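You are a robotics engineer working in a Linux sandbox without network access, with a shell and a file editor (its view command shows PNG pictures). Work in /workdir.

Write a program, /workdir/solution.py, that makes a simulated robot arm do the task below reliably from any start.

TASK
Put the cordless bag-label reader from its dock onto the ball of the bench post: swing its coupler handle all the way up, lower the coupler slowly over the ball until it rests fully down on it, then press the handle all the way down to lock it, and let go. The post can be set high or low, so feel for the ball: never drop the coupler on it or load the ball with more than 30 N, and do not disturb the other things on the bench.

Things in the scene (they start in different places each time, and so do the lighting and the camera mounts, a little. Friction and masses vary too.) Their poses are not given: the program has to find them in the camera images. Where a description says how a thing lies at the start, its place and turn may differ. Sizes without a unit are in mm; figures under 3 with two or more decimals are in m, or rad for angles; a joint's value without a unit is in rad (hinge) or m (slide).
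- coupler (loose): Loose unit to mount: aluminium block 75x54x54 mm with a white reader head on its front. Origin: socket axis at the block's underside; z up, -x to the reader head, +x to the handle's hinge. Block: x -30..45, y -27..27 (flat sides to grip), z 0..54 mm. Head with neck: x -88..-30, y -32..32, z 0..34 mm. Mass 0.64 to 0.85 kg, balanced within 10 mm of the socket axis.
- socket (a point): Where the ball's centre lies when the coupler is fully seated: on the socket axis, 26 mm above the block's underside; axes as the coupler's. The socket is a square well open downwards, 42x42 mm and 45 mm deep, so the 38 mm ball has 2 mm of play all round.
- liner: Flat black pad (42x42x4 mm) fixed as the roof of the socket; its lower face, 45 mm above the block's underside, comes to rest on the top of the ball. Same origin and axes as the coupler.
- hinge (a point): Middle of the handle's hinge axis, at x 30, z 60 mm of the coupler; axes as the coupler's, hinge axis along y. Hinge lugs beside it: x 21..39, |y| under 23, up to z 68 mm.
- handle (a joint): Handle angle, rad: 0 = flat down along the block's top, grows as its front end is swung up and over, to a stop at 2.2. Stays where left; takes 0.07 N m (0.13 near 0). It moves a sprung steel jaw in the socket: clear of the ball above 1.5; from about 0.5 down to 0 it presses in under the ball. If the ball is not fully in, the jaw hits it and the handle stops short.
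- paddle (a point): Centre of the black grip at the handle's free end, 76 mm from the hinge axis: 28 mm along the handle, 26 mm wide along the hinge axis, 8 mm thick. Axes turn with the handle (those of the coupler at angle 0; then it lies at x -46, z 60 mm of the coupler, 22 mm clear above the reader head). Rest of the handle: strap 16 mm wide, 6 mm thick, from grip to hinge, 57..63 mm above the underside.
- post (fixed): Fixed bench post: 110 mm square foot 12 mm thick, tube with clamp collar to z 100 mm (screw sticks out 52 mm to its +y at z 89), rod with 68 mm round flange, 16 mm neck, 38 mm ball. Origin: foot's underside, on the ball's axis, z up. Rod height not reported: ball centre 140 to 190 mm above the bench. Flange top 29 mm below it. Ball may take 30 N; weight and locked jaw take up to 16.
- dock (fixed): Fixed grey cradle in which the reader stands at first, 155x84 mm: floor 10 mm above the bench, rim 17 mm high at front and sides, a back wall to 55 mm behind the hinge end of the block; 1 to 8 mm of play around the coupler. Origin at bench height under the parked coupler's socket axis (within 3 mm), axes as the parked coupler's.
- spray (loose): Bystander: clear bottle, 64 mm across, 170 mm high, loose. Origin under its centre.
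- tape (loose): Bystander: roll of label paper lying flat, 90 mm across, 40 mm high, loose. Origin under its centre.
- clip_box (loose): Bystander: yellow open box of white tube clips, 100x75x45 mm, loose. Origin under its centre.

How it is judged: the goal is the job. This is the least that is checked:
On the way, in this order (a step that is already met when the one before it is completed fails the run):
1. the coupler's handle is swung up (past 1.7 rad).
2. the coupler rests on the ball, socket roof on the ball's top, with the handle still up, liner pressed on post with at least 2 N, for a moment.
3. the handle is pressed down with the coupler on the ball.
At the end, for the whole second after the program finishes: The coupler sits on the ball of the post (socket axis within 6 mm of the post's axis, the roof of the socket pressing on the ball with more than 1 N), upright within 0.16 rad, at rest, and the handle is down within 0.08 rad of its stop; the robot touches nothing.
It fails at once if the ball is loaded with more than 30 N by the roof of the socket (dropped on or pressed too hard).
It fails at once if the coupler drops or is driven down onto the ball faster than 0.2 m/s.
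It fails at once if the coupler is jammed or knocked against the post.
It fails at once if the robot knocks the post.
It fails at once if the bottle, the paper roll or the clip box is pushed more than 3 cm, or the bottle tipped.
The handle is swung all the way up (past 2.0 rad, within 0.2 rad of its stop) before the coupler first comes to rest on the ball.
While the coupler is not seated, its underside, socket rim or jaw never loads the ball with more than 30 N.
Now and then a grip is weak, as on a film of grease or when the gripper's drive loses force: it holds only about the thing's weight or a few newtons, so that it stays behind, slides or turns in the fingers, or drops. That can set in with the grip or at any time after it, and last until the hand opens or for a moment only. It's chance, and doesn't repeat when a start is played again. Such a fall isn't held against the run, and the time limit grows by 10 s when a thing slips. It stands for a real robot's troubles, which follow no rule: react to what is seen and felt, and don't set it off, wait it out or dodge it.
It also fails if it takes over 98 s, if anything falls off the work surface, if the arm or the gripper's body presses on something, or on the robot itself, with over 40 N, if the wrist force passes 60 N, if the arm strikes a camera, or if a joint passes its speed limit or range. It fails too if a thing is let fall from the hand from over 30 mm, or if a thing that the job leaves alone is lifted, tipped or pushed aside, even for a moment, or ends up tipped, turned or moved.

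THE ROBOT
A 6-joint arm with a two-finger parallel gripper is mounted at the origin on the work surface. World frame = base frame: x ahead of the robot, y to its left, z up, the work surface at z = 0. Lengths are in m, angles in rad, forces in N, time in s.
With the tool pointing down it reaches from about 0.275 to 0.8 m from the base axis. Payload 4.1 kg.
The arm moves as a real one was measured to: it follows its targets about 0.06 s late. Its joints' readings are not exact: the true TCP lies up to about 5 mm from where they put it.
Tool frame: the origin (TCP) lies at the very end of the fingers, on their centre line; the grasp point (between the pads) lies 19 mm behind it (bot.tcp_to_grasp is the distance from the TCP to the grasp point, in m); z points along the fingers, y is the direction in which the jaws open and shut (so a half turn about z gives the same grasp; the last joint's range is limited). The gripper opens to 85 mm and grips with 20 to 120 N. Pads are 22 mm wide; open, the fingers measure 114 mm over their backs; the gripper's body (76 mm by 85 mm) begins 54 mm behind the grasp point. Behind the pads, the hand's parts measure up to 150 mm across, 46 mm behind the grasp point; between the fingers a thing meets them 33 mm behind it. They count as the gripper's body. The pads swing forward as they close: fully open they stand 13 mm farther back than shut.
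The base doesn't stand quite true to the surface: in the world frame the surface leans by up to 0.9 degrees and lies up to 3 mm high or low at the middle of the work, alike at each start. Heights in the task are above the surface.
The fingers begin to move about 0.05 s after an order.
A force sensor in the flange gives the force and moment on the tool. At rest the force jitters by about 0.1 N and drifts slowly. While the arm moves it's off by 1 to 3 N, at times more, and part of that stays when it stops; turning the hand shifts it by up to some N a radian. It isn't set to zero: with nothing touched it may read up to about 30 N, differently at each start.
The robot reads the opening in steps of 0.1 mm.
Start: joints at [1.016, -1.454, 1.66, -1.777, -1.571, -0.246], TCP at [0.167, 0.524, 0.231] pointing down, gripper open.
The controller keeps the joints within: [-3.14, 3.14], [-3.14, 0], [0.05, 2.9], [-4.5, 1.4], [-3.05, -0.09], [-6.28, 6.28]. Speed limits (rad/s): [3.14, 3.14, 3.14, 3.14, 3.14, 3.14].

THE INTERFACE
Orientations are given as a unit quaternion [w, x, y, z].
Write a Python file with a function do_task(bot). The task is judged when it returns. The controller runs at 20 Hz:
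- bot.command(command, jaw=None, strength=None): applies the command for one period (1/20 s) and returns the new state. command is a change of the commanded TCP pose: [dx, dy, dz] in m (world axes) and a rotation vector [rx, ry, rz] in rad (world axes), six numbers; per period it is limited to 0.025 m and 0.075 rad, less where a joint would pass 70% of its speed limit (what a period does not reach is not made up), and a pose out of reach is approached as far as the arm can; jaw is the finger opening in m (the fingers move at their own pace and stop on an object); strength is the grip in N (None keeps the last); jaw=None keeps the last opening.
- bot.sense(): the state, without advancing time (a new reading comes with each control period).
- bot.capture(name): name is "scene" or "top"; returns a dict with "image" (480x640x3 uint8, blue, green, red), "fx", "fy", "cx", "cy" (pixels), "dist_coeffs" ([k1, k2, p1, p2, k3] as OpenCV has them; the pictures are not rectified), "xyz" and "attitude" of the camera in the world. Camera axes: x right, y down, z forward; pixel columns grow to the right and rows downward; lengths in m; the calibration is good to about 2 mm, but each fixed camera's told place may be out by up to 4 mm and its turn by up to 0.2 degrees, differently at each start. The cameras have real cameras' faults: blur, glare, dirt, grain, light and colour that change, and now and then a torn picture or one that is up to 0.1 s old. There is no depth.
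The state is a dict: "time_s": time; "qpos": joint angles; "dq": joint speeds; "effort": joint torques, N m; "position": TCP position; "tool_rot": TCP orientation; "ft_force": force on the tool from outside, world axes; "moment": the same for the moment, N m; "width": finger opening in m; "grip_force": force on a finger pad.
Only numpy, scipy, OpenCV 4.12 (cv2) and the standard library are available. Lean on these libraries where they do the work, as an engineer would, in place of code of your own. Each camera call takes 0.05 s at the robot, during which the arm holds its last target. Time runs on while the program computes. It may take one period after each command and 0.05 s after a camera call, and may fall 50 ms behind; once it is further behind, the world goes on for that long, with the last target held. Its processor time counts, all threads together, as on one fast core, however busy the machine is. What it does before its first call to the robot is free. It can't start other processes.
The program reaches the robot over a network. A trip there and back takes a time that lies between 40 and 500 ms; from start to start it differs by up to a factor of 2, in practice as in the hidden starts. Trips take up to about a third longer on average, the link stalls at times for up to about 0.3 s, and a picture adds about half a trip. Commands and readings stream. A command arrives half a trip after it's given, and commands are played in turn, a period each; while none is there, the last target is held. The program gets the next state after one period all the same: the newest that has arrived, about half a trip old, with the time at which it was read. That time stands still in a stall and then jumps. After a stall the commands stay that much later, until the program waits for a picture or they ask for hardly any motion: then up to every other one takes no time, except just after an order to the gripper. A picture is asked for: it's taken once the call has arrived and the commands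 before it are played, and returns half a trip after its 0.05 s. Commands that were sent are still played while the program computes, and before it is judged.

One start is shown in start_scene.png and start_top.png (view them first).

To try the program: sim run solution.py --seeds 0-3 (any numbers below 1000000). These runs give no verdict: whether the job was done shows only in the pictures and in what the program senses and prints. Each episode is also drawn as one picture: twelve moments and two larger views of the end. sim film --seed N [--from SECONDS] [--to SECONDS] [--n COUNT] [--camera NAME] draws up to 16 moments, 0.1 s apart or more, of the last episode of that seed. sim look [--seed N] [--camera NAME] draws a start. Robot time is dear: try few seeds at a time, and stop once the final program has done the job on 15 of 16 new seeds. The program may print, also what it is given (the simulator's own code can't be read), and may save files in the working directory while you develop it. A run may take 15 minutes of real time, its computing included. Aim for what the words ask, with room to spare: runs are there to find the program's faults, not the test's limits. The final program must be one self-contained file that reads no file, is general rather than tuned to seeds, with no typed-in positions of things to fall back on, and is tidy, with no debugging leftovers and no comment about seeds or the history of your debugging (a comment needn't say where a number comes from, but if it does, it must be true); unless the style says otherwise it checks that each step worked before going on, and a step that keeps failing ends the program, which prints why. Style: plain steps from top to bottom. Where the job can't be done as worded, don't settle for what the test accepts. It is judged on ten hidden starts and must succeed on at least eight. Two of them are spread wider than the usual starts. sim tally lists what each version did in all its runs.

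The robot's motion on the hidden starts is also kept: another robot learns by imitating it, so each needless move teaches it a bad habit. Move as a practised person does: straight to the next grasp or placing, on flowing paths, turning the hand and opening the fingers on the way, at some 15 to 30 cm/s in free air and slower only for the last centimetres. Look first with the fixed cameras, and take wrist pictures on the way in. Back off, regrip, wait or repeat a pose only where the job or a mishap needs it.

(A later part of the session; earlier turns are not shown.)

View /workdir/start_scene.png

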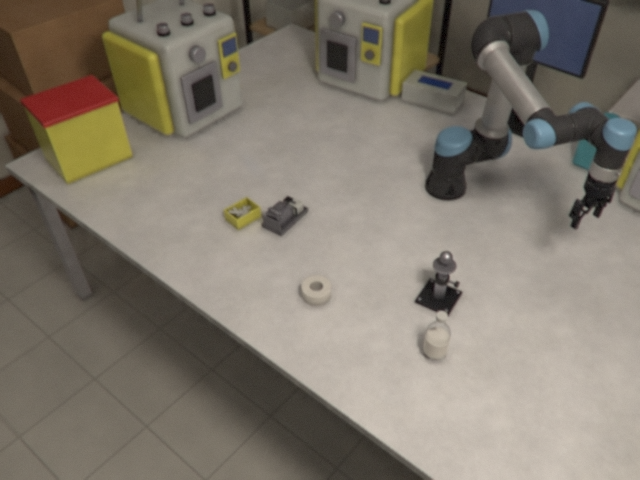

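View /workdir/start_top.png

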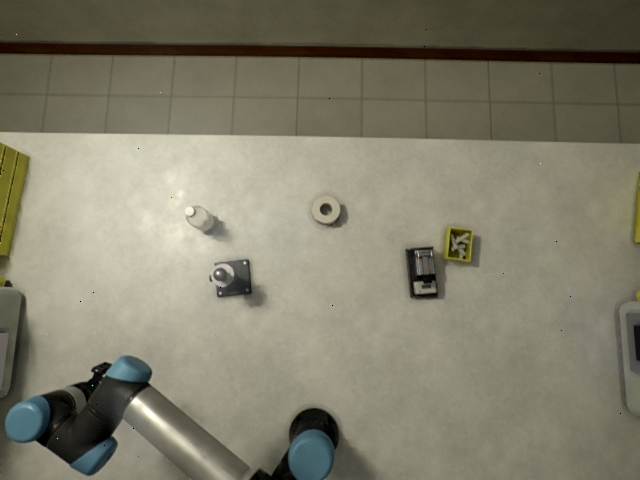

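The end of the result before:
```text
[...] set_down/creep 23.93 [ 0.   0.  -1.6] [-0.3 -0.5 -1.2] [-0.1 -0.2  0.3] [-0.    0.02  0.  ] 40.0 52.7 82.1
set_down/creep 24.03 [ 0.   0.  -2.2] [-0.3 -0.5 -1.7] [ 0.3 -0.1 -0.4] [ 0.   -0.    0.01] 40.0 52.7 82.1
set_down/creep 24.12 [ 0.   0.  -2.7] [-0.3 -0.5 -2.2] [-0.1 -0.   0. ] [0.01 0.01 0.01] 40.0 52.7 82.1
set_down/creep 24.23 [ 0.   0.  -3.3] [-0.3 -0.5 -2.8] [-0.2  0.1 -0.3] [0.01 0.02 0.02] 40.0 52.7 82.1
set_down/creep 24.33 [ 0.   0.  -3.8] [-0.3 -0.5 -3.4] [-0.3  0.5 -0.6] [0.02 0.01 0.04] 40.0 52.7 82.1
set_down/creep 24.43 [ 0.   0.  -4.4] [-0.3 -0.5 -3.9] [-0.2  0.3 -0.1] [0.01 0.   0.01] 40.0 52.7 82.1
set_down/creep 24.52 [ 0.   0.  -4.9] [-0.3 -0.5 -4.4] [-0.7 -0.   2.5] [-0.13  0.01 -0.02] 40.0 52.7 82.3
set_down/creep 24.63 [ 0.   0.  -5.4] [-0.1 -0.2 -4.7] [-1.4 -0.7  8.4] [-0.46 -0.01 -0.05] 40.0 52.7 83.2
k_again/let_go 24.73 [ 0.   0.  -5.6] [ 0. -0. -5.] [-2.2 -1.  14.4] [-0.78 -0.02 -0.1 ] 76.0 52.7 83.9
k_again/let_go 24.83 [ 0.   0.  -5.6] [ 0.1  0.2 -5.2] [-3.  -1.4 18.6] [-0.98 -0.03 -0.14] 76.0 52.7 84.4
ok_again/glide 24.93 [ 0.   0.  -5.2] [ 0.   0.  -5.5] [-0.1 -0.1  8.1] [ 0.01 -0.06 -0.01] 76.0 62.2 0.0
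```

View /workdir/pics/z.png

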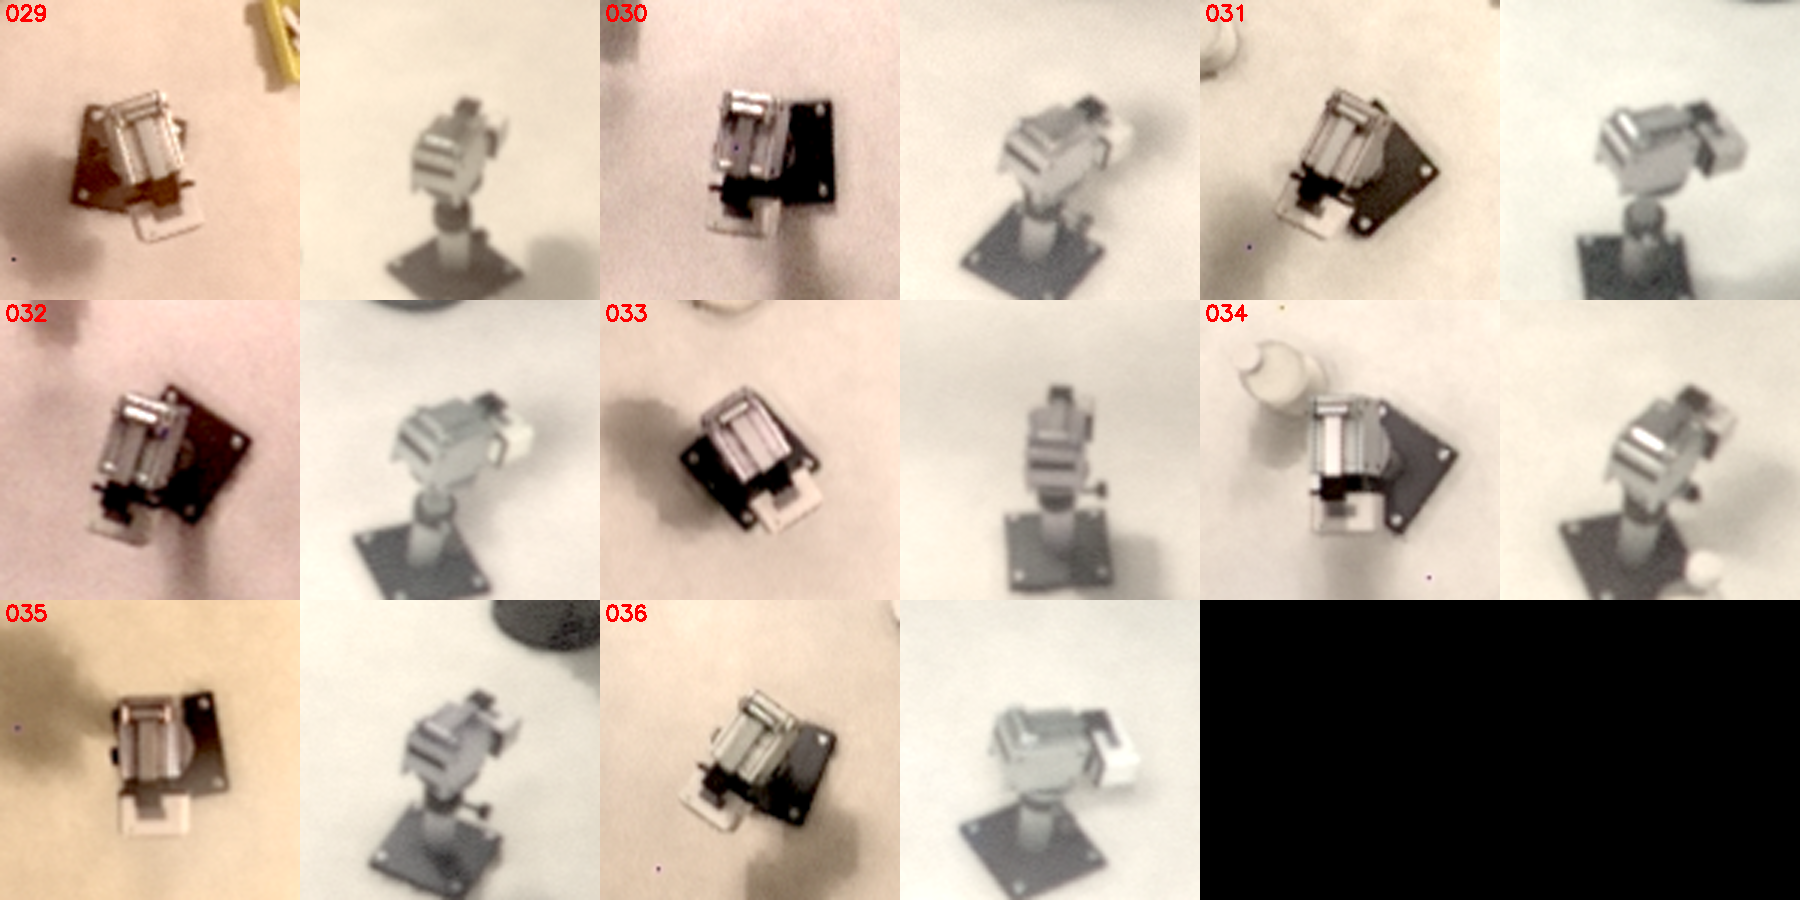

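```bash
cd /workdir; cat -n solution.py | sed -n 1,380p
```

```bash
cd /workdir; cat -n solution.py | sed -n '380,$p'; cat wrap.py; cat inj.py
```

```text
     1	"""Mount the label reader on the ball of the bench post.
     2	
     3	The fixed cameras give the places of the reader and the ball to within some millimetres; touch does the rest.
     4	The hand points straight down throughout. The steps are strung together in mount(), at the end.
     5	"""
     6	from dataclasses import dataclass
     7	
     8	import cv2
     9	import numpy as np
    10	from scipy.spatial.transform import Rotation
    11	
    12	MM = 1e-3
    13	DT = 0.05
    14	UP = np.array([0.0, 0.0, 1.0])
    15	OPEN = 76 * MM
    16	CLEAR_Z = 0.245         # at this height the fingers pass over the post and the bottle
    17	DOCK_FLOOR = 10 * MM
    18	SOCKET_Z = 26 * MM      # the seated ball's centre above the block's underside
    19	BALL_HEIGHTS = (0.14, 0.19)
    20	GRIP = (-4, 0, 18)      # the TCP in the reader's frame while the block is held, mm
    21	HANDLE_STOP = 2.2
    22	LIKE_ENOUGH = 0.08      # the likeness above which the reader counts as seen
    23	MAP_STEP = 5 * MM
    24	ALL_YAWS = np.arange(-np.pi, np.pi, np.pi / 24)
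    25	TRIES = 5
    26	
    27	
    28	class Mishap(Exception):
    29	    """A step went wrong, and the reader has to be looked for before going on."""
    30	
    31	
    32	class Failed(Exception):
    33	    """The job cannot be finished."""
    34	
    35	
    36	def rot_z(a):
    37	    return np.array([[np.cos(a), -np.sin(a), 0], [np.sin(a), np.cos(a), 0], [0, 0, 1]])
    38	
    39	
    40	def ease(u):
    41	    u = np.clip(u, 0, 1)
    42	    return u * u * (3 - 2 * u)
    43	
    44	
    45	def flat_distance(a, b):
    46	    return np.hypot(a[0] - b[0], a[1] - b[1])
    47	
    48	
    49	@dataclass
    50	class Reader:
    51	    """Where the reader is believed to stand, and its handle's angle."""
    52	    origin: np.ndarray
    53	    yaw: float
    54	    handle: float
    55	    on_ball: bool = False
    56	
    57	    def at(self, x, y, z):
    58	        """The world position of a point given in mm in the reader's frame."""
    59	        return self.origin + rot_z(self.yaw) @ [x, y, z] * MM
    60	
    61	
    62	# ---------------------------------------------------------------- models of the things (sizes in mm)
    63	# A model is a list of convex parts, drawn in order: ("face", corners) or ("hull", points).
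    64	
    65	def box(x0, x1, half_y, z0, z1):
    66	    """The four sides and the top of a box, each anticlockwise from outside."""
    67	    ring = [(x0, -half_y), (x1, -half_y), (x1, half_y), (x0, half_y)]
    68	    sides = [[(*a, z0), (*b, z0), (*b, z1), (*a, z1)] for a, b in zip(ring, ring[1:] + ring[:1])]
    69	    return [("face", np.array(face) * MM) for face in sides + [[(*a, z1) for a in ring]]]
    70	
    71	
    72	def solid(parts):
    73	    return [("hull", np.vstack([points for _, points in parts]))]
    74	
    75	
    76	def disc(radius, z, x=0, y=0):
    77	    a = np.linspace(0, 2 * np.pi, 20, endpoint=False)
    78	    return [("hull", np.stack([x + radius * np.cos(a), y + radius * np.sin(a), z + 0 * a], 1) * MM)]
    79	
    80	
    81	def cylinder(radius, z0, z1):
    82	    return solid(disc(radius, z0) + disc(radius, z1))
    83	
    84	
    85	def placed(parts, origin, turn=np.eye(3)):
    86	    return [(kind, points @ turn.T + origin) for kind, points in parts]
    87	
    88	
    89	DOCK = box(-97, 58, 42, 0, 17) + box(50, 58, 42, 17, 55)
    90	BODY = (box(-48, -30, 20, 7, 30)[-1:] + box(-88, -48, 32, 7, 34) + box(-71, -59, 14, 34, 34)[-1:]
    91	        + box(-30, 45, 27, 7, 54) + box(21, 39, 23, 54, 68))
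    92	HANDLE = solid(box(-62, -6, 8, -3, 3)) + solid(box(-90, -62, 13, -4, 4))
    93	FOOT = (box(-55, 55, 55, 0, 12) + [disc(5, 14, x, y)[0] for x in (-42, 42) for y in (-42, 42)]
    94	        + cylinder(15, 12, 78) + cylinder(20, 78, 100) + disc(20, 100))
    95	BALL = solid([disc(19 * np.cos(a), 19 * np.sin(a))[0] for a in np.linspace(-1.4, 1.4, 11)])
    96	GLINTS = [disc(6, 16, x, y)[0] for x, y in ((10, -2), (5, 3), (1, 9))]     # where the lamps may show on the ball
    97	FLANGE_AND_BALL = cylinder(34, -35, -29) + disc(34, -29) + BALL + GLINTS
    98	
    99	# Rough looks from above, as rectangles (x0, x1, half width, grey) about the middle of the dock and of the foot.
   100	DOCK_PATTERN = [(-77, 78, 42, 0), (-68, -28, 32, 1), (-10, 65, 27, 0.8), (-51, -12, 13, 0.1)]
   101	POST_PATTERN = [(-55, 55, 55, 0), (-25, 25, 25, 0.35)]
   102	
   103	# Spots on the reader's top: on the white head, its dark window, the dark neck and the metal block.
   104	SPOTS = [[(-81, y, 34) for y in (-24, -8, 8, 24)] + [(x, y, 34) for x in (-73, -65) for y in (-24, 24)],
   105	         [(-65, y, 34) for y in (-7, 7)],
   106	         [(-39, y, 34) for y in (-12, -4, 4, 12)],
   107	         [(x, y, 54) for x in (-21, 10) for y in (-17, 17)]]
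   108	
   109	
   110	def reader_model(origin, yaw, handle):
   111	    swing = Rotation.from_rotvec([0, handle, 0]).as_matrix()
   112	    return placed(BODY + placed(HANDLE, np.array([30, 0, 60]) * MM, swing), origin, rot_z(yaw))
   113	
   114	
   115	def dock_model(x, y, yaw):
   116	    return placed(DOCK, [x, y, 0], rot_z(yaw))
   117	
   118	
   119	def post_model(x, y, yaw, height):
   120	    rod = cylinder(10, 100, height / MM - 33)
   121	    return placed(FOOT + rod, [x, y, 0], rot_z(yaw)) + placed(FLANGE_AND_BALL, [x, y, height])
   122	
   123	
   124	# ---------------------------------------------------------------- seeing
   125	
   126	class View:
   127	    """The median of three pictures from one camera, with its calibration."""
   128	
   129	    def __init__(self, bot, name):
   130	        shots = [bot.capture(name) for _ in range(3)]
   131	        self.camera = shots[0]
   132	        self.axes = Rotation.from_quat(np.roll(self.camera["attitude"], -1)).as_matrix()
   133	        greys = [cv2.cvtColor(shot["image"], cv2.COLOR_BGR2GRAY).astype(np.float32) for shot in shots]
   134	        a, b, c = [grey / grey.mean() for grey in greys]
   135	        median = np.maximum(np.minimum(a, b), np.minimum(np.maximum(a, b), c))
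   136	        self.grey = cv2.GaussianBlur(median, (0, 0), 0.6)
   137	        colour = self.camera["image"].astype(np.float32)
   138	        colour /= cv2.blur(colour, (101, 101)) + 1
   139	        self.yellow = colour[..., 1] - colour[..., 0]
   140	
   141	    def project(self, points):
   142	        """Like cv2.projectPoints, which spends too long on its Jacobians for whole grids of points."""
   143	        c = self.camera
   144	        p = (points - c["xyz"]) @ self.axes
   145	        x, y = p[..., 0] / p[..., 2], p[..., 1] / p[..., 2]
   146	        k1, k2, p1, p2, k3 = c["dist_coeffs"]
   147	        r2 = x * x + y * y
   148	        k = 1 + r2 * (k1 + r2 * (k2 + r2 * k3))
   149	        u = x * k + 2 * p1 * x * y + p2 * (r2 + 2 * x * x)
   150	        v = y * k + p1 * (r2 + 2 * y * y) + 2 * p2 * x * y
   151	        return np.stack([u * c["fx"] + c["cx"], v * c["fy"] + c["cy"]], -1)
   152	
   153	    def sample(self, image, points):
   154	        """The image's values at a two-dimensional array of world points."""
   155	        uv = self.project(points).astype(np.float32)
   156	        return cv2.remap(image, uv, None, cv2.INTER_LINEAR, borderMode=cv2.BORDER_REPLICATE)
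   157	
   158	
   159	class Patch:
   160	    """A window of a view, compared with drawings of a model whose parts take whichever greys fit best."""
   161	    FINE = 4    # drawing cells per pixel, each way
   162	
   163	    def __init__(self, view, parts, margin=5):
   164	        uv = view.project(np.vstack([points for _, points in parts]))
   165	        self.view = view
   166	        self.corner = np.clip(uv.min(0).astype(int) - margin, 0, [620, 460])
   167	        far = np.clip(uv.max(0).astype(int) + margin + 2, self.corner + 10, [640, 480])
   168	        self.grey = view.grey[self.corner[1]:far[1], self.corner[0]:far[0]]
   169	        h, w = self.grey.shape
   170	        v, u = np.mgrid[:h, :w]
   171	        self.pixel = np.kron(v * w + u, np.ones((self.FINE, self.FINE), int))
   172	        self.ramps = np.stack([u.ravel() / w - 0.5, v.ravel() / h - 0.5], 1)
   173	
   174	    def residual(self, parts, weight=1.0):
   175	        uv = self.view.project(np.vstack([points for _, points in parts])) - self.corner
   176	        uv = np.round(((uv + 0.5) * self.FINE - 0.5) * 16).astype(np.int32)
   177	        outlines = np.split(uv, np.cumsum([len(points) for _, points in parts]))
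   178	        labels, count = np.zeros(self.pixel.shape, np.uint8), 1
   179	        for (kind, _), outline in zip(parts, outlines):
   180	            if kind == "hull" or cv2.contourArea(outline, oriented=True) < 0:
   181	                cv2.fillConvexPoly(labels, cv2.convexHull(outline), count, shift=4)
   182	                count += 1
   183	        cover = np.bincount((self.pixel * count + labels).ravel(), minlength=self.grey.size * count)
   184	        cover = cover.reshape(*self.grey.shape, count).astype(np.float32) / self.FINE ** 2
   185	        cover = cv2.GaussianBlur(cover, (0, 0), 1.1).reshape(-1, count)
   186	        basis = np.hstack([cover, cover[:, :1] * self.ramps]) * np.reshape(weight, (-1, 1))
   187	        seen = self.grey.ravel() * weight
   188	        greys = np.linalg.solve(basis.T @ basis + 0.05 * np.eye(count + 2), basis.T @ seen + 0.02 * seen.mean())
   189	        return (seen - basis @ greys) / self.grey.std()
   190	
   191	    def best(self, model, values):
   192	        """The value of a model's one parameter that fits best."""
   193	        return min(values, key=lambda value: self.residual(model(value)).std())
   194	
   195	    def fit(self, model, start, steps):
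   196	        """Refine the model's parameters by a few Gauss-Newton steps, discounting glare and shadows."""
   197	        q = np.array(start, float)
   198	        for _ in range(7):
   199	            weight = 1 / np.hypot(1, self.residual(model(*q)) / 0.25)
   200	            slopes = [self.residual(model(*q + d), weight) - self.residual(model(*q - d), weight)
   201	                      for d in np.diag(steps)]
   202	            move = np.linalg.lstsq(np.transpose(slopes) / 2, -self.residual(model(*q), weight), rcond=None)[0]
   203	            q += np.clip(move, -3, 3) * steps
   204	            if np.abs(move).max() < 0.15:
   205	                break
   206	        return q
   207	
   208	
   209	def bench_map(top, z):
   210	    """The x, y, log grey and yellowness of a grid over the bench at height z."""
   211	    x, y = np.meshgrid(np.arange(0.15, 0.92, MAP_STEP), np.arange(-0.66, 0.66, MAP_STEP))
   212	    points = np.stack([x, y, np.full_like(x, z)], -1)
   213	    return x, y, np.log(top.sample(top.grey, points) + 0.1), top.sample(top.yellow, points)
   214	
   215	
   216	def match_pattern(top, z, rectangles, yaws):
   217	    """The three best (score, x, y, yaw), in the arm's reach, for a flat pattern of grey rectangles at height z."""
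   218	    x, y, bench, yellow = bench_map(top, z)
   219	    half = 18
   220	    u, v = np.meshgrid(*[np.arange(-half, half + 1) * MAP_STEP / MM] * 2)
   221	    scores = []
   222	    for yaw in yaws:
   223	        a, b = u * np.cos(yaw) + v * np.sin(yaw), v * np.cos(yaw) - u * np.sin(yaw)
   224	        pattern = np.ones(u.shape)
   225	        for x0, x1, half_y, grey in rectangles:
   226	            depth = np.minimum(np.minimum(a - x0, x1 - a), half_y - np.abs(b))
   227	            pattern += (grey - pattern) * np.clip(depth / 7 + 0.5, 0, 1)
   228	        scores.append(cv2.matchTemplate(bench, pattern.astype(np.float32), cv2.TM_CCOEFF_NORMED))
   229	    spread = np.sqrt(np.abs(cv2.blur(bench ** 2, u.shape) - cv2.blur(bench, u.shape) ** 2))
   230	    yellow = cv2.blur(yellow, (half, half))
   231	    x, y, spread, yellow = [a[half:-half, half:-half].ravel() for a in (x, y, spread, yellow)]
   232	    scores = np.reshape(scores, (len(yaws), -1))
   233	    best = scores.max(0) * spread / (spread + 0.03)     # faint shadows count for less,
   234	    best -= 2 * np.maximum(yellow - 0.05, 0)            # and so does the yellow clip box
   235	    best *= (np.hypot(x, y) > 0.3) & (np.hypot(x, y) < 0.82)
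   236	    found = []
   237	    for _ in range(3):
   238	        i = best.argmax()
   239	        found.append((best[i], x[i], y[i], yaws[scores[:, i].argmax()]))
   240	        best[np.hypot(x - x[i], y - y[i]) < 0.1] = 0
   241	    return found
   242	
   243	
   244	def likeness(top, origins, yaw, handle=None):
   245	    """For each origin, the weakest of the contrasts that the reader (and its paddle, if the angle is given) shows."""
   246	    def greys(spots):
   247	        seen = top.sample(top.grey, np.reshape(origins, (-1, 1, 3)) + np.array(spots) * MM @ rot_z(yaw).T)
   248	        return np.log(seen + 0.3)
   249	
   250	    head, window, neck, block = map(greys, SPOTS)
   251	    contrasts = [head.mean(1) - window.mean(1), block.mean(1) - neck.mean(1)]
   252	    if handle is not None:
   253	        paddle = greys([(30 - r * np.cos(handle), y, 60 + r * np.sin(handle)) for r in (72, 80) for y in (-5, 5)])
   254	        contrasts.append(block.mean(1) - paddle.mean(1))
   255	    return np.min(contrasts, axis=0) - 2 * head.std(1) - block.std(1) - neck.std(1) / 2
   256	
   257	
   258	def hunt(top, centre, z, reach, yaws=ALL_YAWS, handle=None):
   259	    """The (score, x, y, yaw) at which an upright reader at height z looks likeliest, around `centre`."""
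   260	    span = np.arange(-reach, reach + MM, 6 * MM)
   261	    origins = np.stack(np.meshgrid(centre[0] + span, centre[1] + span, z), -1).reshape(-1, 3)
   262	    scores = np.array([likeness(top, origins, yaw, handle) for yaw in yaws])
   263	    i, j = np.unravel_index(scores.argmax(), scores.shape)
   264	    return scores[i, j], *origins[j, :2], yaws[i]
   265	
   266	
   267	def spot_dock_and_post(top):
   268	    """The rough (x, y, yaw) of the middle of the dock and of the post: the best pair that stands apart."""
   269	    docks = match_pattern(top, 0.045, DOCK_PATTERN, ALL_YAWS)
   270	    posts = match_pattern(top, 0.012, POST_PATTERN, ALL_YAWS[:12])
   271	    pairs = [(d[0] + p[0], d[1:], p[1:]) for d in docks for p in posts if flat_distance(d[1:], p[1:]) > 0.11]
   272	    score, dock, post = max(pairs)
   273	    if score < 1.1:
   274	        raise Failed("the docked reader and the post are not to be seen")
   275	    return dock, post
   276	
   277	
   278	def fit_docked_reader(top, rough):
   279	    """The reader's (x, y, yaw) and the dock's."""
   280	    def model(x, y, yaw, dock_x, dock_y):
   281	        return dock_model(dock_x, dock_y, yaw) + reader_model([x, y, DOCK_FLOOR], yaw, 0)
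   282	
   283	    either_way = [(rough[0] + 20 * MM * np.cos(a), rough[1] + 20 * MM * np.sin(a), a) for a in
   284	                  (rough[2], rough[2] + np.pi)]
   285	    x, y, yaw = max(either_way, key=lambda pose: hunt(top, pose, DOCK_FLOOR, 6 * MM, [pose[2]])[0])
   286	    start = [x, y, yaw, x, y]
   287	    q = Patch(top, model(*start), 4).fit(model, start, [1.5 * MM, 1.5 * MM, 0.035, 1.5 * MM, 1.5 * MM])
   288	    return q[:3], q[[3, 4, 2]]
   289	
   290	
   291	def fit_post(top, scene, rough, scenery):
   292	    """The post's (x, y, yaw, ball height), and how far off the scene camera sees it from the top camera."""
   293	    steps = [1.5 * MM, 1.5 * MM, 0.03]
   294	    start = [*rough, np.mean(BALL_HEIGHTS)]
   295	    above = Patch(top, post_model(*start)).fit(post_model, start, steps + [8 * MM])[:3]
   296	
   297	    def model(x, y, yaw, height):
   298	        return placed(scenery, [x - above[0], y - above[1], 0]) + post_model(x, y, yaw, height)
   299	
   300	    foot = Patch(scene, placed(box(-55, 55, 55, 0, 12), [*above[:2], 0], rot_z(above[2])))
   301	    aslant = foot.fit(lambda x, y: model(x, y, above[2], 0.165), above[:2], [2 * MM, 2 * MM])
   302	    patch = Patch(scene, [part for h in BALL_HEIGHTS for part in placed(FLANGE_AND_BALL, [*aslant, h])], 3)
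   303	    heights = np.arange(BALL_HEIGHTS[0] - 4 * MM, BALL_HEIGHTS[1] + 5 * MM, 2 * MM)
   304	    height = patch.best(lambda h: model(*aslant, above[2], h), heights)
   305	    if flat_distance(above, aslant) > 0.03:
   306	        raise Failed("the cameras disagree about the post")
   307	    return np.append(above, np.clip(height, *BALL_HEIGHTS)), np.append(aslant - above[:2], 0)
   308	
   309	
   310	class Bench:
   311	    """What the cameras know. Their positions plus `shift` are the arm's."""
   312	
   313	    def __init__(self, bot):
   314	        self.bot = bot
   315	        self.top, scene = View(bot, "top"), View(bot, "scene")
   316	        dock, post = spot_dock_and_post(self.top)
   317	        self.parked, self.dock = fit_docked_reader(self.top, dock)
   318	        scenery = dock_model(*self.dock) + reader_model([*self.parked[:2], DOCK_FLOOR], self.parked[2], 0)
   319	        self.post, disagreement = fit_post(self.top, scene, post, scenery)
   320	        self.shift = 0.2 * disagreement     # the top camera is the more exact
   321	
   322	    def ball(self):
   323	        return self.post[[0, 1, 3]] + self.shift
   324	
   325	    def parked_reader(self):
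   326	        return Reader(np.append(self.parked[:2], DOCK_FLOOR) + self.shift, self.parked[2], 0.0)
   327	
   328	    def free_spot(self, near):
   329	        """A place close to `near` with nothing but bare bench around it."""
   330	        x, y, grey, _ = bench_map(self.top, 0.02)
   331	        edges = np.abs(cv2.GaussianBlur(grey, (0, 0), 1) - cv2.GaussianBlur(grey, (0, 0), 4))
   332	        clutter = cv2.dilate(edges, cv2.getStructuringElement(cv2.MORPH_ELLIPSE, (47, 47)))
   333	        cost = clutter + 0.2 * np.hypot(x - near[0], y - near[1]) + (np.abs(np.hypot(x, y) - 0.52) > 0.1)
   334	        return np.array([x.flat[cost.argmin()], y.flat[cost.argmin()], 0.0])
   335	
   336	    def looks_new(self, top, origin, yaw):
   337	        """Whether the picture has changed since the start where a reader at this pose would be."""
   338	        spots = (np.vstack(SPOTS) * MM @ rot_z(yaw).T + origin)[None]
   339	        return np.std(np.log((top.sample(top.grey, spots) + 0.3) / (self.top.sample(self.top.grey, spots) + 0.3))) > 0.12
   340	
   341	    def find_reader_again(self, near):
   342	        """Look for the upright reader on the ball, in the dock, and on the bench around `near`."""
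   343	        top = View(self.bot, "top")
   344	        z = self.post[3] - SOCKET_Z
   345	        score, x, y, yaw = hunt(top, self.post, z, 6 * MM)
   346	        if score > LIKE_ENOUGH and self.looks_new(top, [x, y, z], yaw):
   347	            return Reader(self.ball() - SOCKET_Z * UP, yaw, HANDLE_STOP, on_ball=True)
   348	
   349	        scenery = dock_model(*self.dock) + post_model(*self.post)
   350	        for in_dock in (True, False):
   351	            if in_dock:
   352	                z = DOCK_FLOOR
   353	                _, x, y, yaw = hunt(top, self.dock, z, 12 * MM, self.dock[2] + np.linspace(-0.15, 0.15, 7))
   354	            else:
   355	                z = 0.0
   356	                _, x, y, yaw = hunt(top, near, z, 0.24, handle=HANDLE_STOP)
   357	
   358	            def model(x, y, yaw, angle):
   359	                return scenery + reader_model([x, y, z], yaw, angle)
   360	
   361	            patch = Patch(top, reader_model([x, y, z], yaw, HANDLE_STOP))
   362	            angle = patch.best(lambda a: model(x, y, yaw, a), np.linspace(0, HANDLE_STOP, 15))
   363	            x, y, yaw, angle = patch.fit(model, [x, y, yaw, angle], [MM, MM, 0.02, 0.03])
   364	            if likeness(top, [x, y, z], yaw)[0] > LIKE_ENOUGH and (in_dock or self.looks_new(top, [x, y, z], yaw)):
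   365	                if flat_distance([x, y], self.dock) < 0.06:     # it may be perched on the rim
   366	                    z = DOCK_FLOOR
   367	                return Reader(np.array([x, y, z]) + self.shift, yaw, max(angle, 0.0))
   368	        raise Failed("the reader is not to be seen standing upright")
   369	
   370	
   371	# ---------------------------------------------------------------- moving
   372	
   373	class Arm:
   374	    """Keeps the commanded pose of the hand and the newest readings, which lag it by some tenths of a second."""
   375	
   376	    def __init__(self, bot):
   377	        self.bot = bot
   378	        self.state = bot.sense()
   379	        self.goal = np.array(self.state["position"], float)
   380	        x_axis = Rotation.from_quat(np.roll(self.state["tool_rot"], -1)).apply([1, 0, 0])
```

```text
   380	        x_axis = Rotation.from_quat(np.roll(self.state["tool_rot"], -1)).apply([1, 0, 0])
   381	        self.yaw = np.arctan2(x_axis[1], x_axis[0])
   382	        self.last_move = np.zeros(3)
   383	        self.zero = np.zeros(3)     # the force reading with nothing touched
   384	        self.sag = 0.0              # how far the hand hangs below its target then
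   385	
   386	    @property
   387	    def width(self):
   388	        return self.state["width"]
   389	
   390	    @property
   391	    def pinch(self):
   392	        return self.state["grip_force"]
   393	
   394	    @property
   395	    def force(self):
   396	        return self.state["ft_force"] - self.zero
   397	
   398	    def step(self, move=(0, 0, 0), turn=0.0, jaw=None, strength=None):
   399	        self.state = self.bot.command([*move, 0, 0, turn], jaw, strength)
   400	        self.last_move = np.array(move, float)
   401	        self.goal = self.goal + move
   402	        self.yaw += turn
   403	
   404	    def mean_force(self, periods):
   405	        forces = []
   406	        for _ in range(periods):
   407	            self.step()
   408	            forces.append(self.force)
   409	        return np.mean(forces, axis=0)
   410	
   411	    def settle(self):
   412	        """Wait until the readings have caught up with the target."""
   413	        for _ in range(20):
   414	            if np.linalg.norm(self.state["position"] - self.goal) < 3 * MM and np.abs(self.state["dq"]).max() < 0.008:
   415	                break
   416	            self.step()
   417	
   418	    def tare(self):
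   419	        self.settle()
   420	        self.zero = self.zero + self.mean_force(2)
   421	        self.sag = self.goal[2] - self.state["position"][2]
   422	
   423	    def flow(self, points, yaw=None, speed=0.3, overlap=0.4):
   424	        """The (move, turn) of each period of a path by the points: a leg eases in while the last one eases out."""
   425	        legs = np.diff([self.goal, *points], axis=0)
   426	        turn = 0.0 if yaw is None else yaw - self.yaw
   427	        lengths = np.linalg.norm(legs, axis=1)
   428	        spans = np.maximum(1.5 * lengths / speed, 2.4 * np.sqrt(lengths) + 0.1)
   429	        longest = lengths.argmax()
   430	        spans[longest] = max(spans[longest], 1.3 * abs(turn))
   431	        shared = np.minimum(overlap, 0.6 * np.minimum(spans[:-1], spans[1:]))
   432	        starts = np.append(0, np.cumsum(spans[:-1] - shared))
   433	        done = ease((np.arange(0, (starts + spans).max() + DT, DT)[:, None] - starts) / spans)
   434	        path = self.goal + done @ legs
   435	        path[:, :2] *= np.maximum(0.29 / np.linalg.norm(path[:, :2], axis=1, keepdims=True), 1)  # round the base
   436	        return zip(np.diff(path, axis=0), np.diff(done[:, longest]) * turn)
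   437	
   438	    def glide(self, points, jaw=None, **how):
   439	        for move, turn in self.flow(points, **how):
   440	            self.step(move, turn, jaw)
   441	
   442	    def reach(self, points, yaw, jaw):
   443	        """Go over everything on the bench and down by the points, turning the jaws the short way across `yaw`."""
   444	        bearing = np.arctan2(points[0][1], points[0][0])
   445	        yaw = bearing + (yaw - bearing + np.pi / 2) % np.pi - np.pi / 2
   446	        above = [*points[0][:2], max(CLEAR_Z, points[0][2] + 0.06)]
   447	        self.glide([above, *points], jaw, yaw=yaw, overlap=0.6)
   448	
   449	    def brake(self):
   450	        for share in (0.65, 0.5, 0.3):
   451	            self.step(self.last_move * share)
   452	        self.settle()
   453	
   454	    def creep(self, speed, aside=(0, 0, 0)):
   455	        """One period downwards, never far ahead of the readings, so that a late link cannot build up force."""
   456	        speed *= np.clip(np.hypot(*self.goal[:2]) / 0.6, 0.6, 1) ** 1.7     # the arm is stiffer near its base
   457	        ahead = self.state["position"][2] + self.sag - self.goal[2]
   458	        self.step(aside - UP * np.clip(speed * 0.25 - ahead, 0, speed * DT))
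   459	
   460	    def let_go(self):
   461	        """Start to open the fingers, and wait until the pads are free."""
   462	        start = min(self.width, OPEN - 3 * MM)
   463	        for _ in range(20):
   464	            self.step(jaw=OPEN)
   465	            if self.width > start + 2 * MM:
   466	                break
   467	
   468	
   469	# ---------------------------------------------------------------- the steps
   470	
   471	def pinch_point(reader, angle):
   472	    """Where the TCP is while the pads hold the end of the paddle."""
   473	    return reader.at(29 - 82 * np.cos(angle), 0, 48 + 82 * np.sin(angle))
   474	
   475	
   476	def pinch_paddle(arm, reader):
   477	    """Pinch the paddle lightly, so that it can turn between the pads.
   478	
   479	    The width at which the first pad meets it tells how far off to the side it is: the hand follows, and that
   480	    offset is returned.
   481	    """
   482	    side = rot_z(reader.yaw)[:, 1]
   483	    start, jaw, offset, untouched = arm.goal, 56 * MM, None, []
   484	    for _ in range(50):
   485	        roll = np.cross(UP, arm.state["moment"]) @ side
   486	        if arm.pinch < 0.15 or not untouched:
   487	            untouched.append(roll)
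   488	        elif offset is None:
   489	            offset = side * np.sign(roll - np.median(untouched[-3:])) * max(arm.width - 25.5 * MM, 0) / 2
   490	        if arm.width < 26.2 * MM and arm.pinch > 3.5:
   491	            return arm.goal - start
   492	        if jaw > 25.7 * MM:
   493	            jaw = max(jaw - 2 * MM, 25.65 * MM)
   494	        elif arm.width < 26 * MM:
   495	            jaw -= 0.03 * MM
   496	        arm.step(np.zeros(3) if offset is None else (start + offset - arm.goal) / 2, jaw=jaw, strength=20)
   497	    raise Mishap("the fingers missed the paddle")
   498	
   499	
   500	def swing_handle_up(arm, reader):
   501	    """Take the paddle round and a little past its stop. Only a handle that is there is still between the pads."""
   502	    start, end = reader.handle, HANDLE_STOP + 0.22
   503	    for u in np.linspace(0, 1, 12 + int(14 * (end - start)))[1:]:
   504	        arm.step(pinch_point(reader, start + (end - start) * ease(u)) - arm.goal)
   505	        if arm.pinch < 0.5:
   506	            break
   507	    arm.settle()
   508	    if arm.pinch < 1:
   509	        raise Mishap("the paddle slipped out of the fingers")
   510	    reader.handle = HANDLE_STOP
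   511	    arm.let_go()
   512	
   513	
   514	def grip_block(arm):
   515	    """Close on the block's flat sides and return the width."""
   516	    for jaw in [56, 56, 55, 54, 53, 51] + [40] * 20:
   517	        arm.step(jaw=jaw * MM, strength=60)
   518	        if arm.pinch > 55 or arm.width < 50 * MM:
   519	            break
   520	    if not 52 * MM < arm.width < 56 * MM:
   521	        raise Mishap("the fingers missed the block")
   522	    return arm.width
   523	
   524	
   525	def holding(arm):
   526	    return arm.width > 50 * MM and arm.pinch > 1
   527	
   528	
   529	def sliding(arm, width):
   530	    """The pads sink in further as the block slides down them, and a failing drive shows in the pinch."""
   531	    return arm.width < width - 0.5 * MM or arm.pinch < 50
   532	
   533	
   534	def set_down(arm, low):
   535	    """Feel down towards the pose `low` with a reader that may hang askew, until it is borne."""
   536	    arm.tare()
   537	    while holding(arm) and np.linalg.norm(arm.force) < 10 and arm.goal[2] > low[2]:
   538	        arm.creep(0.010, np.clip(low - arm.goal, -0.3 * MM, 0.3 * MM) * [1, 1, 0])
   539	
   540	
   541	def set_down_on_bench(arm, bench):
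   542	    spot = bench.free_spot(arm.goal)
   543	    high = max(arm.goal[2], bench.ball()[2] + 0.08)
   544	    arm.glide([[*arm.goal[:2], high], spot + UP * high, spot + UP * 0.075], overlap=0.3)
   545	    set_down(arm, spot + UP * 0.012)
   546	
   547	
   548	def carry(arm, seat, width):
   549	    """Lift the reader and take it over the ball. If it slips, stop and return where the hand was then."""
   550	    over = seat + UP * 0.070
   551	    overlap = np.clip(5 * (flat_distance(arm.goal, seat) - 0.1), 0.1, 0.7)
   552	    for move, _ in arm.flow([[*arm.goal[:2], over[2]], over, seat + UP * 0.052], overlap=overlap):
   553	        if sliding(arm, width):
   554	            slipped_at = arm.state["position"]
   555	            arm.brake()
   556	            return slipped_at
   557	        arm.step(move)
   558	    return None
   559	
   560	
   561	def pick_up_and_carry(arm, bench, seat):
   562	    """From the grip pose to over the ball, gripping anew if the reader stays behind. Returns the grip's width."""
   563	    grip = arm.goal
   564	    for _ in range(TRIES):
   565	        width = grip_block(arm)
   566	        slipped_at = carry(arm, seat, width)
   567	        if slipped_at is None:
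   568	            return width
   569	        at_lift_off = np.linalg.norm(slipped_at - grip) < 0.05
   570	        if holding(arm) and at_lift_off:
   571	            set_down(arm, grip)
   572	            if arm.goal[2] > grip[2] + 3 * MM:
   573	                raise Mishap("the reader shifted in the fingers at lift-off")
   574	            arm.let_go()
   575	        elif holding(arm):
   576	            set_down_on_bench(arm, bench)
   577	            raise Mishap("the reader shifted in the fingers on the way")
   578	        elif not at_lift_off:
   579	            raise Mishap("the reader fell on the way")
   580	        print("The reader stayed behind; gripping again.")
   581	        arm.glide([grip], OPEN, speed=0.2)
   582	    raise Failed("the reader keeps slipping out of the fingers")
   583	
   584	
   585	def lower_onto_ball(arm, bench, seat, width):
   586	    """Feel down over the ball, stepping aside when it meets the socket's rim or wall, until it bears the reader.
   587	
   588	    The roof is told from a rubbing wall by a nearly vertical force at the expected depth, or else by being flat:
   589	    it is met at the same height again after a step aside.
   590	    """
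   591	    arm.tare()
   592	    trail, last_height = [seat + UP * 0.070], np.inf
   593	    while len(trail) <= 10:
   594	        height = arm.goal[2] - seat[2]
   595	        if not holding(arm):
   596	            raise Mishap("the reader fell over the post")
   597	        if bench.ball()[2] + height < BALL_HEIGHTS[0] - 0.01:
   598	            raise Failed("the ball is not where the cameras saw it")
   599	        if np.linalg.norm(arm.force) < 2.5:
   600	            arm.creep(0.009)
   601	            continue
   602	        arm.mean_force(3)
   603	        force = arm.mean_force(2)
   604	        sideways = np.hypot(*force[:2])
   605	        if force[2] > max(4.5, sideways):
   606	            if sliding(arm, width):
   607	                raise Mishap("the reader slid down onto the post")
   608	            if height < 0.014 and sideways < 0.45 * force[2] or height < 0.03 and abs(height - last_height) < 0.7 * MM:
   609	                return
   610	        if np.linalg.norm(force) > 2:
   611	            last_height = height
   612	            arm.step(UP * MM if force[2] > sideways else np.zeros(3))   # ease off first, so as not to drag
   613	            for _ in range(3):
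   614	                arm.step(force * [1, 1, 0] / sideways * 0.65 * MM)
   615	            arm.settle()
   616	            trail.append(arm.goal)
   617	    arm.glide(trail[::-1], speed=0.05)
   618	    set_down_on_bench(arm, bench)
   619	    raise Mishap("the socket does not go over the ball")
   620	
   621	
   622	def get_behind_handle(arm, reader):
   623	    """From the grip, rise and pass with a finger on either side of the handle, and close behind it."""
   624	    for move, _ in arm.flow([reader.at(GRIP[0], 0, 108), reader.at(118, 0, 97)], speed=0.25, overlap=0.35):
   625	        x, _, z = (arm.goal - reader.origin) @ rot_z(reader.yaw) / MM
   626	        arm.step(move, jaw=8 * MM if x > 108 else 64 * MM if z > 85 else OPEN, strength=20)
   627	
   628	
   629	def lock_handle(arm, reader, unsure):
   630	    """Push the handle over with the fingertips and press it onto its stop. Its height is known to `unsure`."""
   631	    def pushing_point(angle):
   632	        # Behind the top the fingers rise faster than the paddle's end, which would otherwise wedge against them.
   633	        behind = ease((angle - 0.8) / 0.8)
   634	        radius = 76 + 6 * behind
   635	        return reader.at(41 - behind - radius * np.cos(angle), 0, 60 - 6 * behind + radius * np.sin(angle))
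   636	
   637	    arm.tare()
   638	    start, end = 2.62, (unsure - MM) / 0.076
   639	    off_arc = arm.goal - pushing_point(start)
   640	    for u in np.linspace(0, 1, 52)[1:]:
   641	        arm.step(pushing_point(start + (end - start) * ease(u)) + off_arc * (1 - ease(6 * u)) - arm.goal)
   642	        if np.linalg.norm(arm.force) > 15:
   643	            arm.glide([arm.goal + UP * 0.03])
   644	            raise Mishap("the handle stopped short")
   645	    locked_z = reader.at(0, 0, 59)[2]
   646	    while arm.force[2] < 6:
   647	        if arm.goal[2] < locked_z - 0.018:
   648	            raise Mishap("the fingers missed the handle")
   649	        arm.creep(0.005)
   650	    arm.settle()
   651	    if arm.state["position"][2] > locked_z + unsure:
   652	        raise Mishap("the handle stopped short")
   653	
   654	
   655	def look_again(arm, bench):
   656	    """Let go, take the arm out of the top camera's way and find the reader."""
   657	    near = arm.goal - bench.shift
   658	    arm.let_go()
   659	    high = max(arm.goal[2] + 0.02, bench.ball()[2] + 0.14)
   660	    arm.glide([[*arm.goal[:2], high], [0.15, 0.40, high]], yaw=1.2, overlap=0.3)
   661	    return bench.find_reader_again(near)
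   662	
   663	
   664	def raise_handle(arm, bench, reader):
   665	    arm.reach([pinch_point(reader, reader.handle)], reader.yaw, 56 * MM)
   666	    offset = pinch_paddle(arm, reader)
   667	    reader.origin += offset
   668	    bench.shift += offset
   669	    swing_handle_up(arm, reader)
   670	
   671	
   672	def seat_on_ball(arm, bench, reader):
   673	    """From the grip pose, put the reader on the ball and let go. Returns where it is then."""
   674	    held_at = rot_z(reader.yaw) @ GRIP * MM
   675	    seat = bench.ball() - SOCKET_Z * UP + held_at
   676	    width = pick_up_and_carry(arm, bench, seat)
   677	    lower_onto_ball(arm, bench, seat, width)
   678	    arm.let_go()
   679	    return Reader(arm.goal - held_at, reader.yaw, HANDLE_STOP, on_ball=True)
   680	
   681	
   682	def check_room_for_hand(bench, reader):
   683	    x, y, _ = (bench.ball() - reader.at(*GRIP)) @ rot_z(reader.yaw)
   684	    if np.hypot(x, max(abs(y) - 0.04, 0)) < 0.085:
   685	        raise Failed("the reader stands too close to the post for the hand to take it")
   686	
   687	
   688	def mount(bot):
   689	    bench = Bench(bot)
   690	    arm = Arm(bot)
   691	    reader = bench.parked_reader()
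   692	    for _ in range(TRIES):
   693	        try:
   694	            if reader.on_ball:      # it got there by a mishap
   695	                arm.reach([reader.at(125, 0, 97)], reader.yaw, 8 * MM)
   696	                lock_handle(arm, reader, unsure=12 * MM)
   697	            else:
   698	                check_room_for_hand(bench, reader)
   699	                if reader.handle < 2.03:
   700	                    raise_handle(arm, bench, reader)
   701	                    arm.glide([reader.at(GRIP[0], 0, 95), reader.at(*GRIP)], OPEN, speed=0.25, overlap=0.35)
   702	                else:
   703	                    arm.reach([reader.at(*GRIP)], reader.yaw, OPEN)
   704	                reader = seat_on_ball(arm, bench, reader)
   705	                get_behind_handle(arm, reader)
   706	                lock_handle(arm, reader, unsure=5 * MM)
   707	            arm.glide([arm.goal + UP * 0.06], speed=0.2)
   708	            return
   709	        except Mishap as mishap:
   710	            print(f"Looking again: {mishap}.")
   711	            reader = look_again(arm, bench)
   712	    raise Failed("too many mishaps")
   713	
   714	
   715	def do_task(bot):
   716	    try:
   717	        mount(bot)
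   718	        print("The reader is on the ball and locked.")
   719	    except Failed as failure:
   720	        print(f"Stopped: {failure}.")

import pickle as _pk, sys as _sys, os as _os, time as _time
_do=do_task
_low=lower_onto_ball
def lower_onto_ball(arm,bench,seat,width):
    mf=arm.mean_force; F=rot_z(arm.yaw)
    def spy(n):
        r=mf(n)
        if n==2 and _sys._getframe(1).f_code.co_name!='tare': print(' touch',((arm.goal-seat)@F*1e3).round(1),(r@F).round(1))
        return r
    arm.mean_force=spy
    try: _low(arm,bench,seat,width)
    finally: del arm.mean_force
_lock=lock_handle
def lock_handle(arm,reader,unsure):
    _lock(arm,reader,unsure); print(' pressed',((arm.state['position']-reader.origin)[2]*1e3).round(1),arm.force.round(1))
class _B:
    def __init__(s,b): s.b=b; s.log=[]; s.shots=[]; s.goal=np.array(b.sense()['position']); s.jaw=.085; s.tcp_to_grasp=b.tcp_to_grasp
    def sense(s): return s.b.sense()
    def capture(s,n):
        c=s.b.capture(n); s.shots.append((n,s.b.sense()['time_s'],c)); return c
    def command(s,c,jaw=None,strength=None):
        if jaw is not None: s.jaw=jaw
        c2,jaw,strength=_inject(s,c,jaw,strength)
        st=s.b.command(c2,jaw,strength); s.goal=s.goal+c[:3]
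        f=_sys._getframe(1); names=[]
        while f and f.f_code.co_name!='do_task': names.append(f.f_code.co_name); f=f.f_back
        s.log.append(('/'.join(n for n in names[::-1] if n not in('mount','step','seat_on_ball','raise_handle','pick_up_and_carry')),s.goal.copy(),s.jaw,st)); return st
def _inject(s,c,jaw,strength): return c,jaw,strength
def do_task(bot):
    np.set_printoptions(suppress=True,linewidth=170)
    b=_B(bot)
    try:
        _do(b)
        print('END',round(bot.sense()['time_s'],1))
        if bot.sense()['grip_force']<2:
            a=Arm(b); a.glide([a.goal+[0,0,.03],[0.2,0.45,max(.3,a.goal[2]+.03)]],speed=.5); a.settle()
        b.capture('top'); b.capture('scene')
    finally:
        n=len(_os.listdir('/workdir/logs')); name='/workdir/logs/%03d_%d.pkl'%(n,int(abs(b.shots[0][2]['xyz'][0])*1e6)%1000); print(name); _pk.dump((b.log,b.shots),open(name,'wb'))
def _inject(s,c,jaw,strength):
    key=int(abs(s.shots[0][2]['xyz'][0])*1e6)%1000
    if key not in PLAN: return c,jaw,strength
    phase,k,dur,w=PLAN[key]
    if not hasattr(s,'n'): s.n=None; s.done=False
    if s.n is None and s.log and phase in s.log[-1][0]: s.n=0
    if s.n is None or s.done: return c,jaw,strength
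    s.n+=1
    if s.n>k and s.jaw>0.06: s.done=True; return c,jaw,strength
    if k<=s.n<k+dur: return c,w,strength
    if s.n==k+dur: s.done=True; return c,s.jaw,strength
    return c,jaw,strength
```

```bash
cd /workdir; cat summ.py; python3 summ.py 29; sim tally | tail -30
```

```text
import pickle,sys,glob,numpy as np
np.set_printoptions(suppress=True,linewidth=200)
for f in sorted(glob.glob('logs/*'))[int(sys.argv[1]):]:
    log,_=pickle.load(open(f,'rb')); out=[]; seg=[]
    for l in log:
        n=l[0].split('/')[0]
        if not seg or seg[-1][0]!=n: seg.append((n,[]))
        seg[-1][1].append(l[3])
    f0=log[0][3]['ft_force']
    print(f[5:8],' '.join('%s@%.1f:%.0f'%(n[:6],L[0]['time_s'],max(np.linalg.norm(s['ft_force']-f0) for s in L)) for n,L in seg))
029 reach@1.4:8 pinch_@4.7:8 swing_@5.7:18 glide@8.2:8 grip_b@9.5:7 carry@9.9:11 lower_@11.9:11 let_go@19.8:9 get_be@20.0:7 lock_h@21.4:10 glide@25.8:13 settle@28.8:7
030 reach@1.7:4 pinch_@6.3:3 swing_@7.3:17 glide@9.9:4 grip_b@11.2:7 carry@11.6:11 lower_@14.6:9 let_go@23.3:7 get_be@23.5:3 lock_h@25.0:7 glide@29.6:8 settle@31.9:3
031 reach@1.4:7 pinch_@5.6:9 swing_@6.6:17 glide@9.4:6 grip_b@10.7:17 carry@11.2:10 lower_@13.7:12 let_go@23.5:11 get_be@23.7:7 lock_h@25.2:9 glide@29.2:11 settle@31.7:6
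032 reach@1.4:4 pinch_@5.8:4 swing_@6.7:14 glide@9.3:4 grip_b@10.6:5 carry@11.0:11 lower_@14.1:9 let_go@25.8:5 get_be@26.0:4 lock_h@27.4:6 glide@32.2:8 settle@34.4:3
033 reach@1.2:6 pinch_@3.6:3 swing_@4.5:9 glide@7.1:3 grip_b@8.4:4 carry@8.8:10 lower_@11.4:10 let_go@19.1:6 get_be@19.3:4 lock_h@20.8:10 glide@24.9:10 settle@27.8:2
034 reach@1.4:3 pinch_@6.3:7 swing_@7.5:12 glide@10.3:5 grip_b@11.6:7 carry@12.1:10 lower_@15.7:13 let_go@23.5:10 get_be@23.7:3 lock_h@25.1:9 glide@29.0:10 settle@31.4:2
035 reach@1.2:6 pinch_@6.3:5 swing_@7.2:18 glide@9.7:5 grip_b@11.0:10 carry@11.4:10 lower_@14.4:10 let_go@25.2:9 get_be@25.4:6 lock_h@26.9:9 glide@31.1:9 settle@33.6:4
036 reach@1.2:6 pinch_@5.7:5 swing_@6.6:15 glide@9.2:5 grip_b@10.5:8 carry@10.9:11 set_do@13.2:11 look_a@24.7:12 reach@29.4:5 grip_b@32.3:12 carry@32.7:12 lower_@34.7:10 let_go@42.6:9 get_be@42.8:5 lock_h@44.2:10 glide@48.4:10 settle@51.0:4
versions 1-2: 13 runs
version 3, probe.py: 1 runs, on seeds 8; peak wrist force 53 N, highest fall 0 mm, largest shift of a thing to be left alone 0 mm
version 4, x.py: 1 runs, on seeds 4; peak wrist force 27 N, highest fall 0 mm, largest shift of a thing to be left alone 0 mm
version 5, x.py: 1 runs, on seeds 4; peak wrist force 21 N, highest fall 0 mm, largest shift of a thing to be left alone 0 mm
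version 6, x.py: 2 runs, on seeds 4-5; peak wrist force 35 N, highest fall 0 mm, largest shift of a thing to be left alone 0 mm
version 7, x.py: 6 runs, on seeds 0-3,6-7; peak wrist force 16 N, highest fall 0 mm, largest shift of a thing to be left alone 0 mm
version 8, x.py: 6 runs, on seeds 0-1,8-11; peak wrist force 15 N, highest fall 1 mm, largest shift of a thing to be left alone 0 mm
version 9, x.py: 4 runs, on seeds 0-3; peak wrist force 16 N, highest fall 158 mm, largest shift of a thing to be left alone 23 mm
version 10, x.py: 4 runs, on seeds 12-15; peak wrist force 61 N, highest fall 1 mm, largest shift of a thing to be left alone 0 mm
version 11, x.py: 4 runs, on seeds 0-3; peak wrist force 17 N, highest fall 1 mm, largest shift of a thing to be left alone 0 mm
version 12, grab.py: 40 runs, on seeds 100-139; peak wrist force 0 N, highest fall 0 mm, largest shift of a thing to be left alone 0 mm
version 13, x.py: 4 runs, on seeds 12,15,114,120; peak wrist force 18 N, highest fall 14 mm, largest shift of a thing to be left alone 0 mm
version 14, x.py: 8 runs, on seeds 15,110-112,121-122,124,126; peak wrist force 17 N, highest fall 1 mm, largest shift of a thing to be left alone 0 mm
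The program as it stands hasn't run.
```

```bash
cd /workdir; python3 - <<'E'
s=open('solution.py').read()
def rep(a,b):
    global s
    assert s.count(a)==1,a
    s=s.replace(a,b)
rep("arm.creep(0.009)","arm.creep(0.008)")
rep("start, end = 2.62, (unsure - MM) / 0.076","start, end = 2.62, unsure / 0.076")
rep("locked_z = reader.at(0, 0, 59)[2]","locked_z = reader.at(0, 0, 60.5)[2]")
rep("while arm.force[2] < 6:","while arm.force[2] < 7:")
rep("""    either_way = [(rough[0] + 20 * MM * np.cos(a), rough[1] + 20 * MM * np.sin(a), a) for a in
                  (rough[2], rough[2] + np.pi)]
""","""    x, y, yaw = rough
    either_way = [(x + 20 * MM * np.cos(a), y + 20 * MM * np.sin(a), a) for a in (yaw, yaw + np.pi)]
""")
rep("""            if height < 0.014 and sideways < 0.45 * force[2] or height < 0.03 and abs(height - last_height) < 0.7 * MM:
                return
""","""            if height < 0.014 and sideways < 0.45 * force[2]:
                return
            if height < 0.03 and abs(height - last_height) < 0.7 * MM:
                return
""")
open('solution.py','w').write(s)
E
awk 'length>120{print FILENAME": "FNR}' solution.py; python3 -m pyflakes solution.py; cat > plan.py <<'E'
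PLAN={679:('swing_handle_up',14,12,0.034),760:('carry',1,14,0.0548),451:('carry',3,3,0.0542)}
E
cat solution.py wrap.py inj.py plan.py > x.py; sim run x.py --seeds 0,1,2 | grep -v drawn
```

```text
solution.py: 339
seed 0: ran (46.82 s, 0.53 s of it while the program computed)
  peaks (forces smoothed over 0.04 s; joint_speed as a share of its limit): {'wrist_N': 11.36, 'joint_speed': 0.28}
  printed:
    Looking again: the paddle slipped out of the fingers.
     touch [ 0.   0.  16.9] [4.8 0.  2.2]
     touch [ 1.9  0.  16.9] [ 0.4  0.2 -0. ]
     touch [ 1.9  0.  11.7] [3.5 0.3 1.1]
     touch [ 3.9  0.2 -3.5] [-1.7  0.4 10. ]
     pressed 60.8 [-0.5  1.1  9.2]
    The reader is on the ball and locked.
    END 42.1
    /workdir/logs/038_679.pkl
seed 1: ran (33.0 s, 0.34 s of it while the program computed)
  peaks (forces smoothed over 0.04 s; joint_speed as a share of its limit): {'wrist_N': 15.62, 'joint_speed': 0.39}
  printed:
    The reader stayed behind; gripping again.
     touch [ 0. -0. 24.] [-2.6  0.3 -0.2]
     touch [-1.9  0.2  1.6] [-2.   0.5 11.3]
     pressed 57.7 [-0.7 -0.1  9.1]
    The reader is on the ball and locked.
    END 27.9
    /workdir/logs/037_760.pkl
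seed 2: ran (44.88 s, 0.46 s of it while the program computed)
  peaks (forces smoothed over 0.04 s; joint_speed as a share of its limit): {'wrist_N': 20.32, 'joint_speed': 0.26}
  printed:
    Looking again: the reader shifted in the fingers at lift-off.
     touch [ 0.   0.  41.8] [0.4 4.9 3. ]
     touch [ 0.2  1.9 41.8] [ 0.1  0.2 -0.4]
     touch [ 0.2  1.9 38. ] [-0.1  4.3  1.6]
     touch [ 0.1  3.9 38. ] [ 0.  -0.1 -0. ]
     touch [ 0.1  3.9 25.9] [5.  0.2 2.6]
     touch [ 2.1  4.  25.9] [ 0.8 -0.4 -0.1]
     touch [ 2.1  4.  19.9] [4.  0.4 0.5]
     touch [ 4.   4.2 19.9] [-0.1  0.1 -0.5]
     touch [4.  4.2 5.4] [-3.1 -0.9 13.6]
     pressed 61.2 [-0.6 -0.8  8.7]
    The reader is on the ball and locked.
    END 40.1
    /workdir/logs/039_451.pkl
3 run
```

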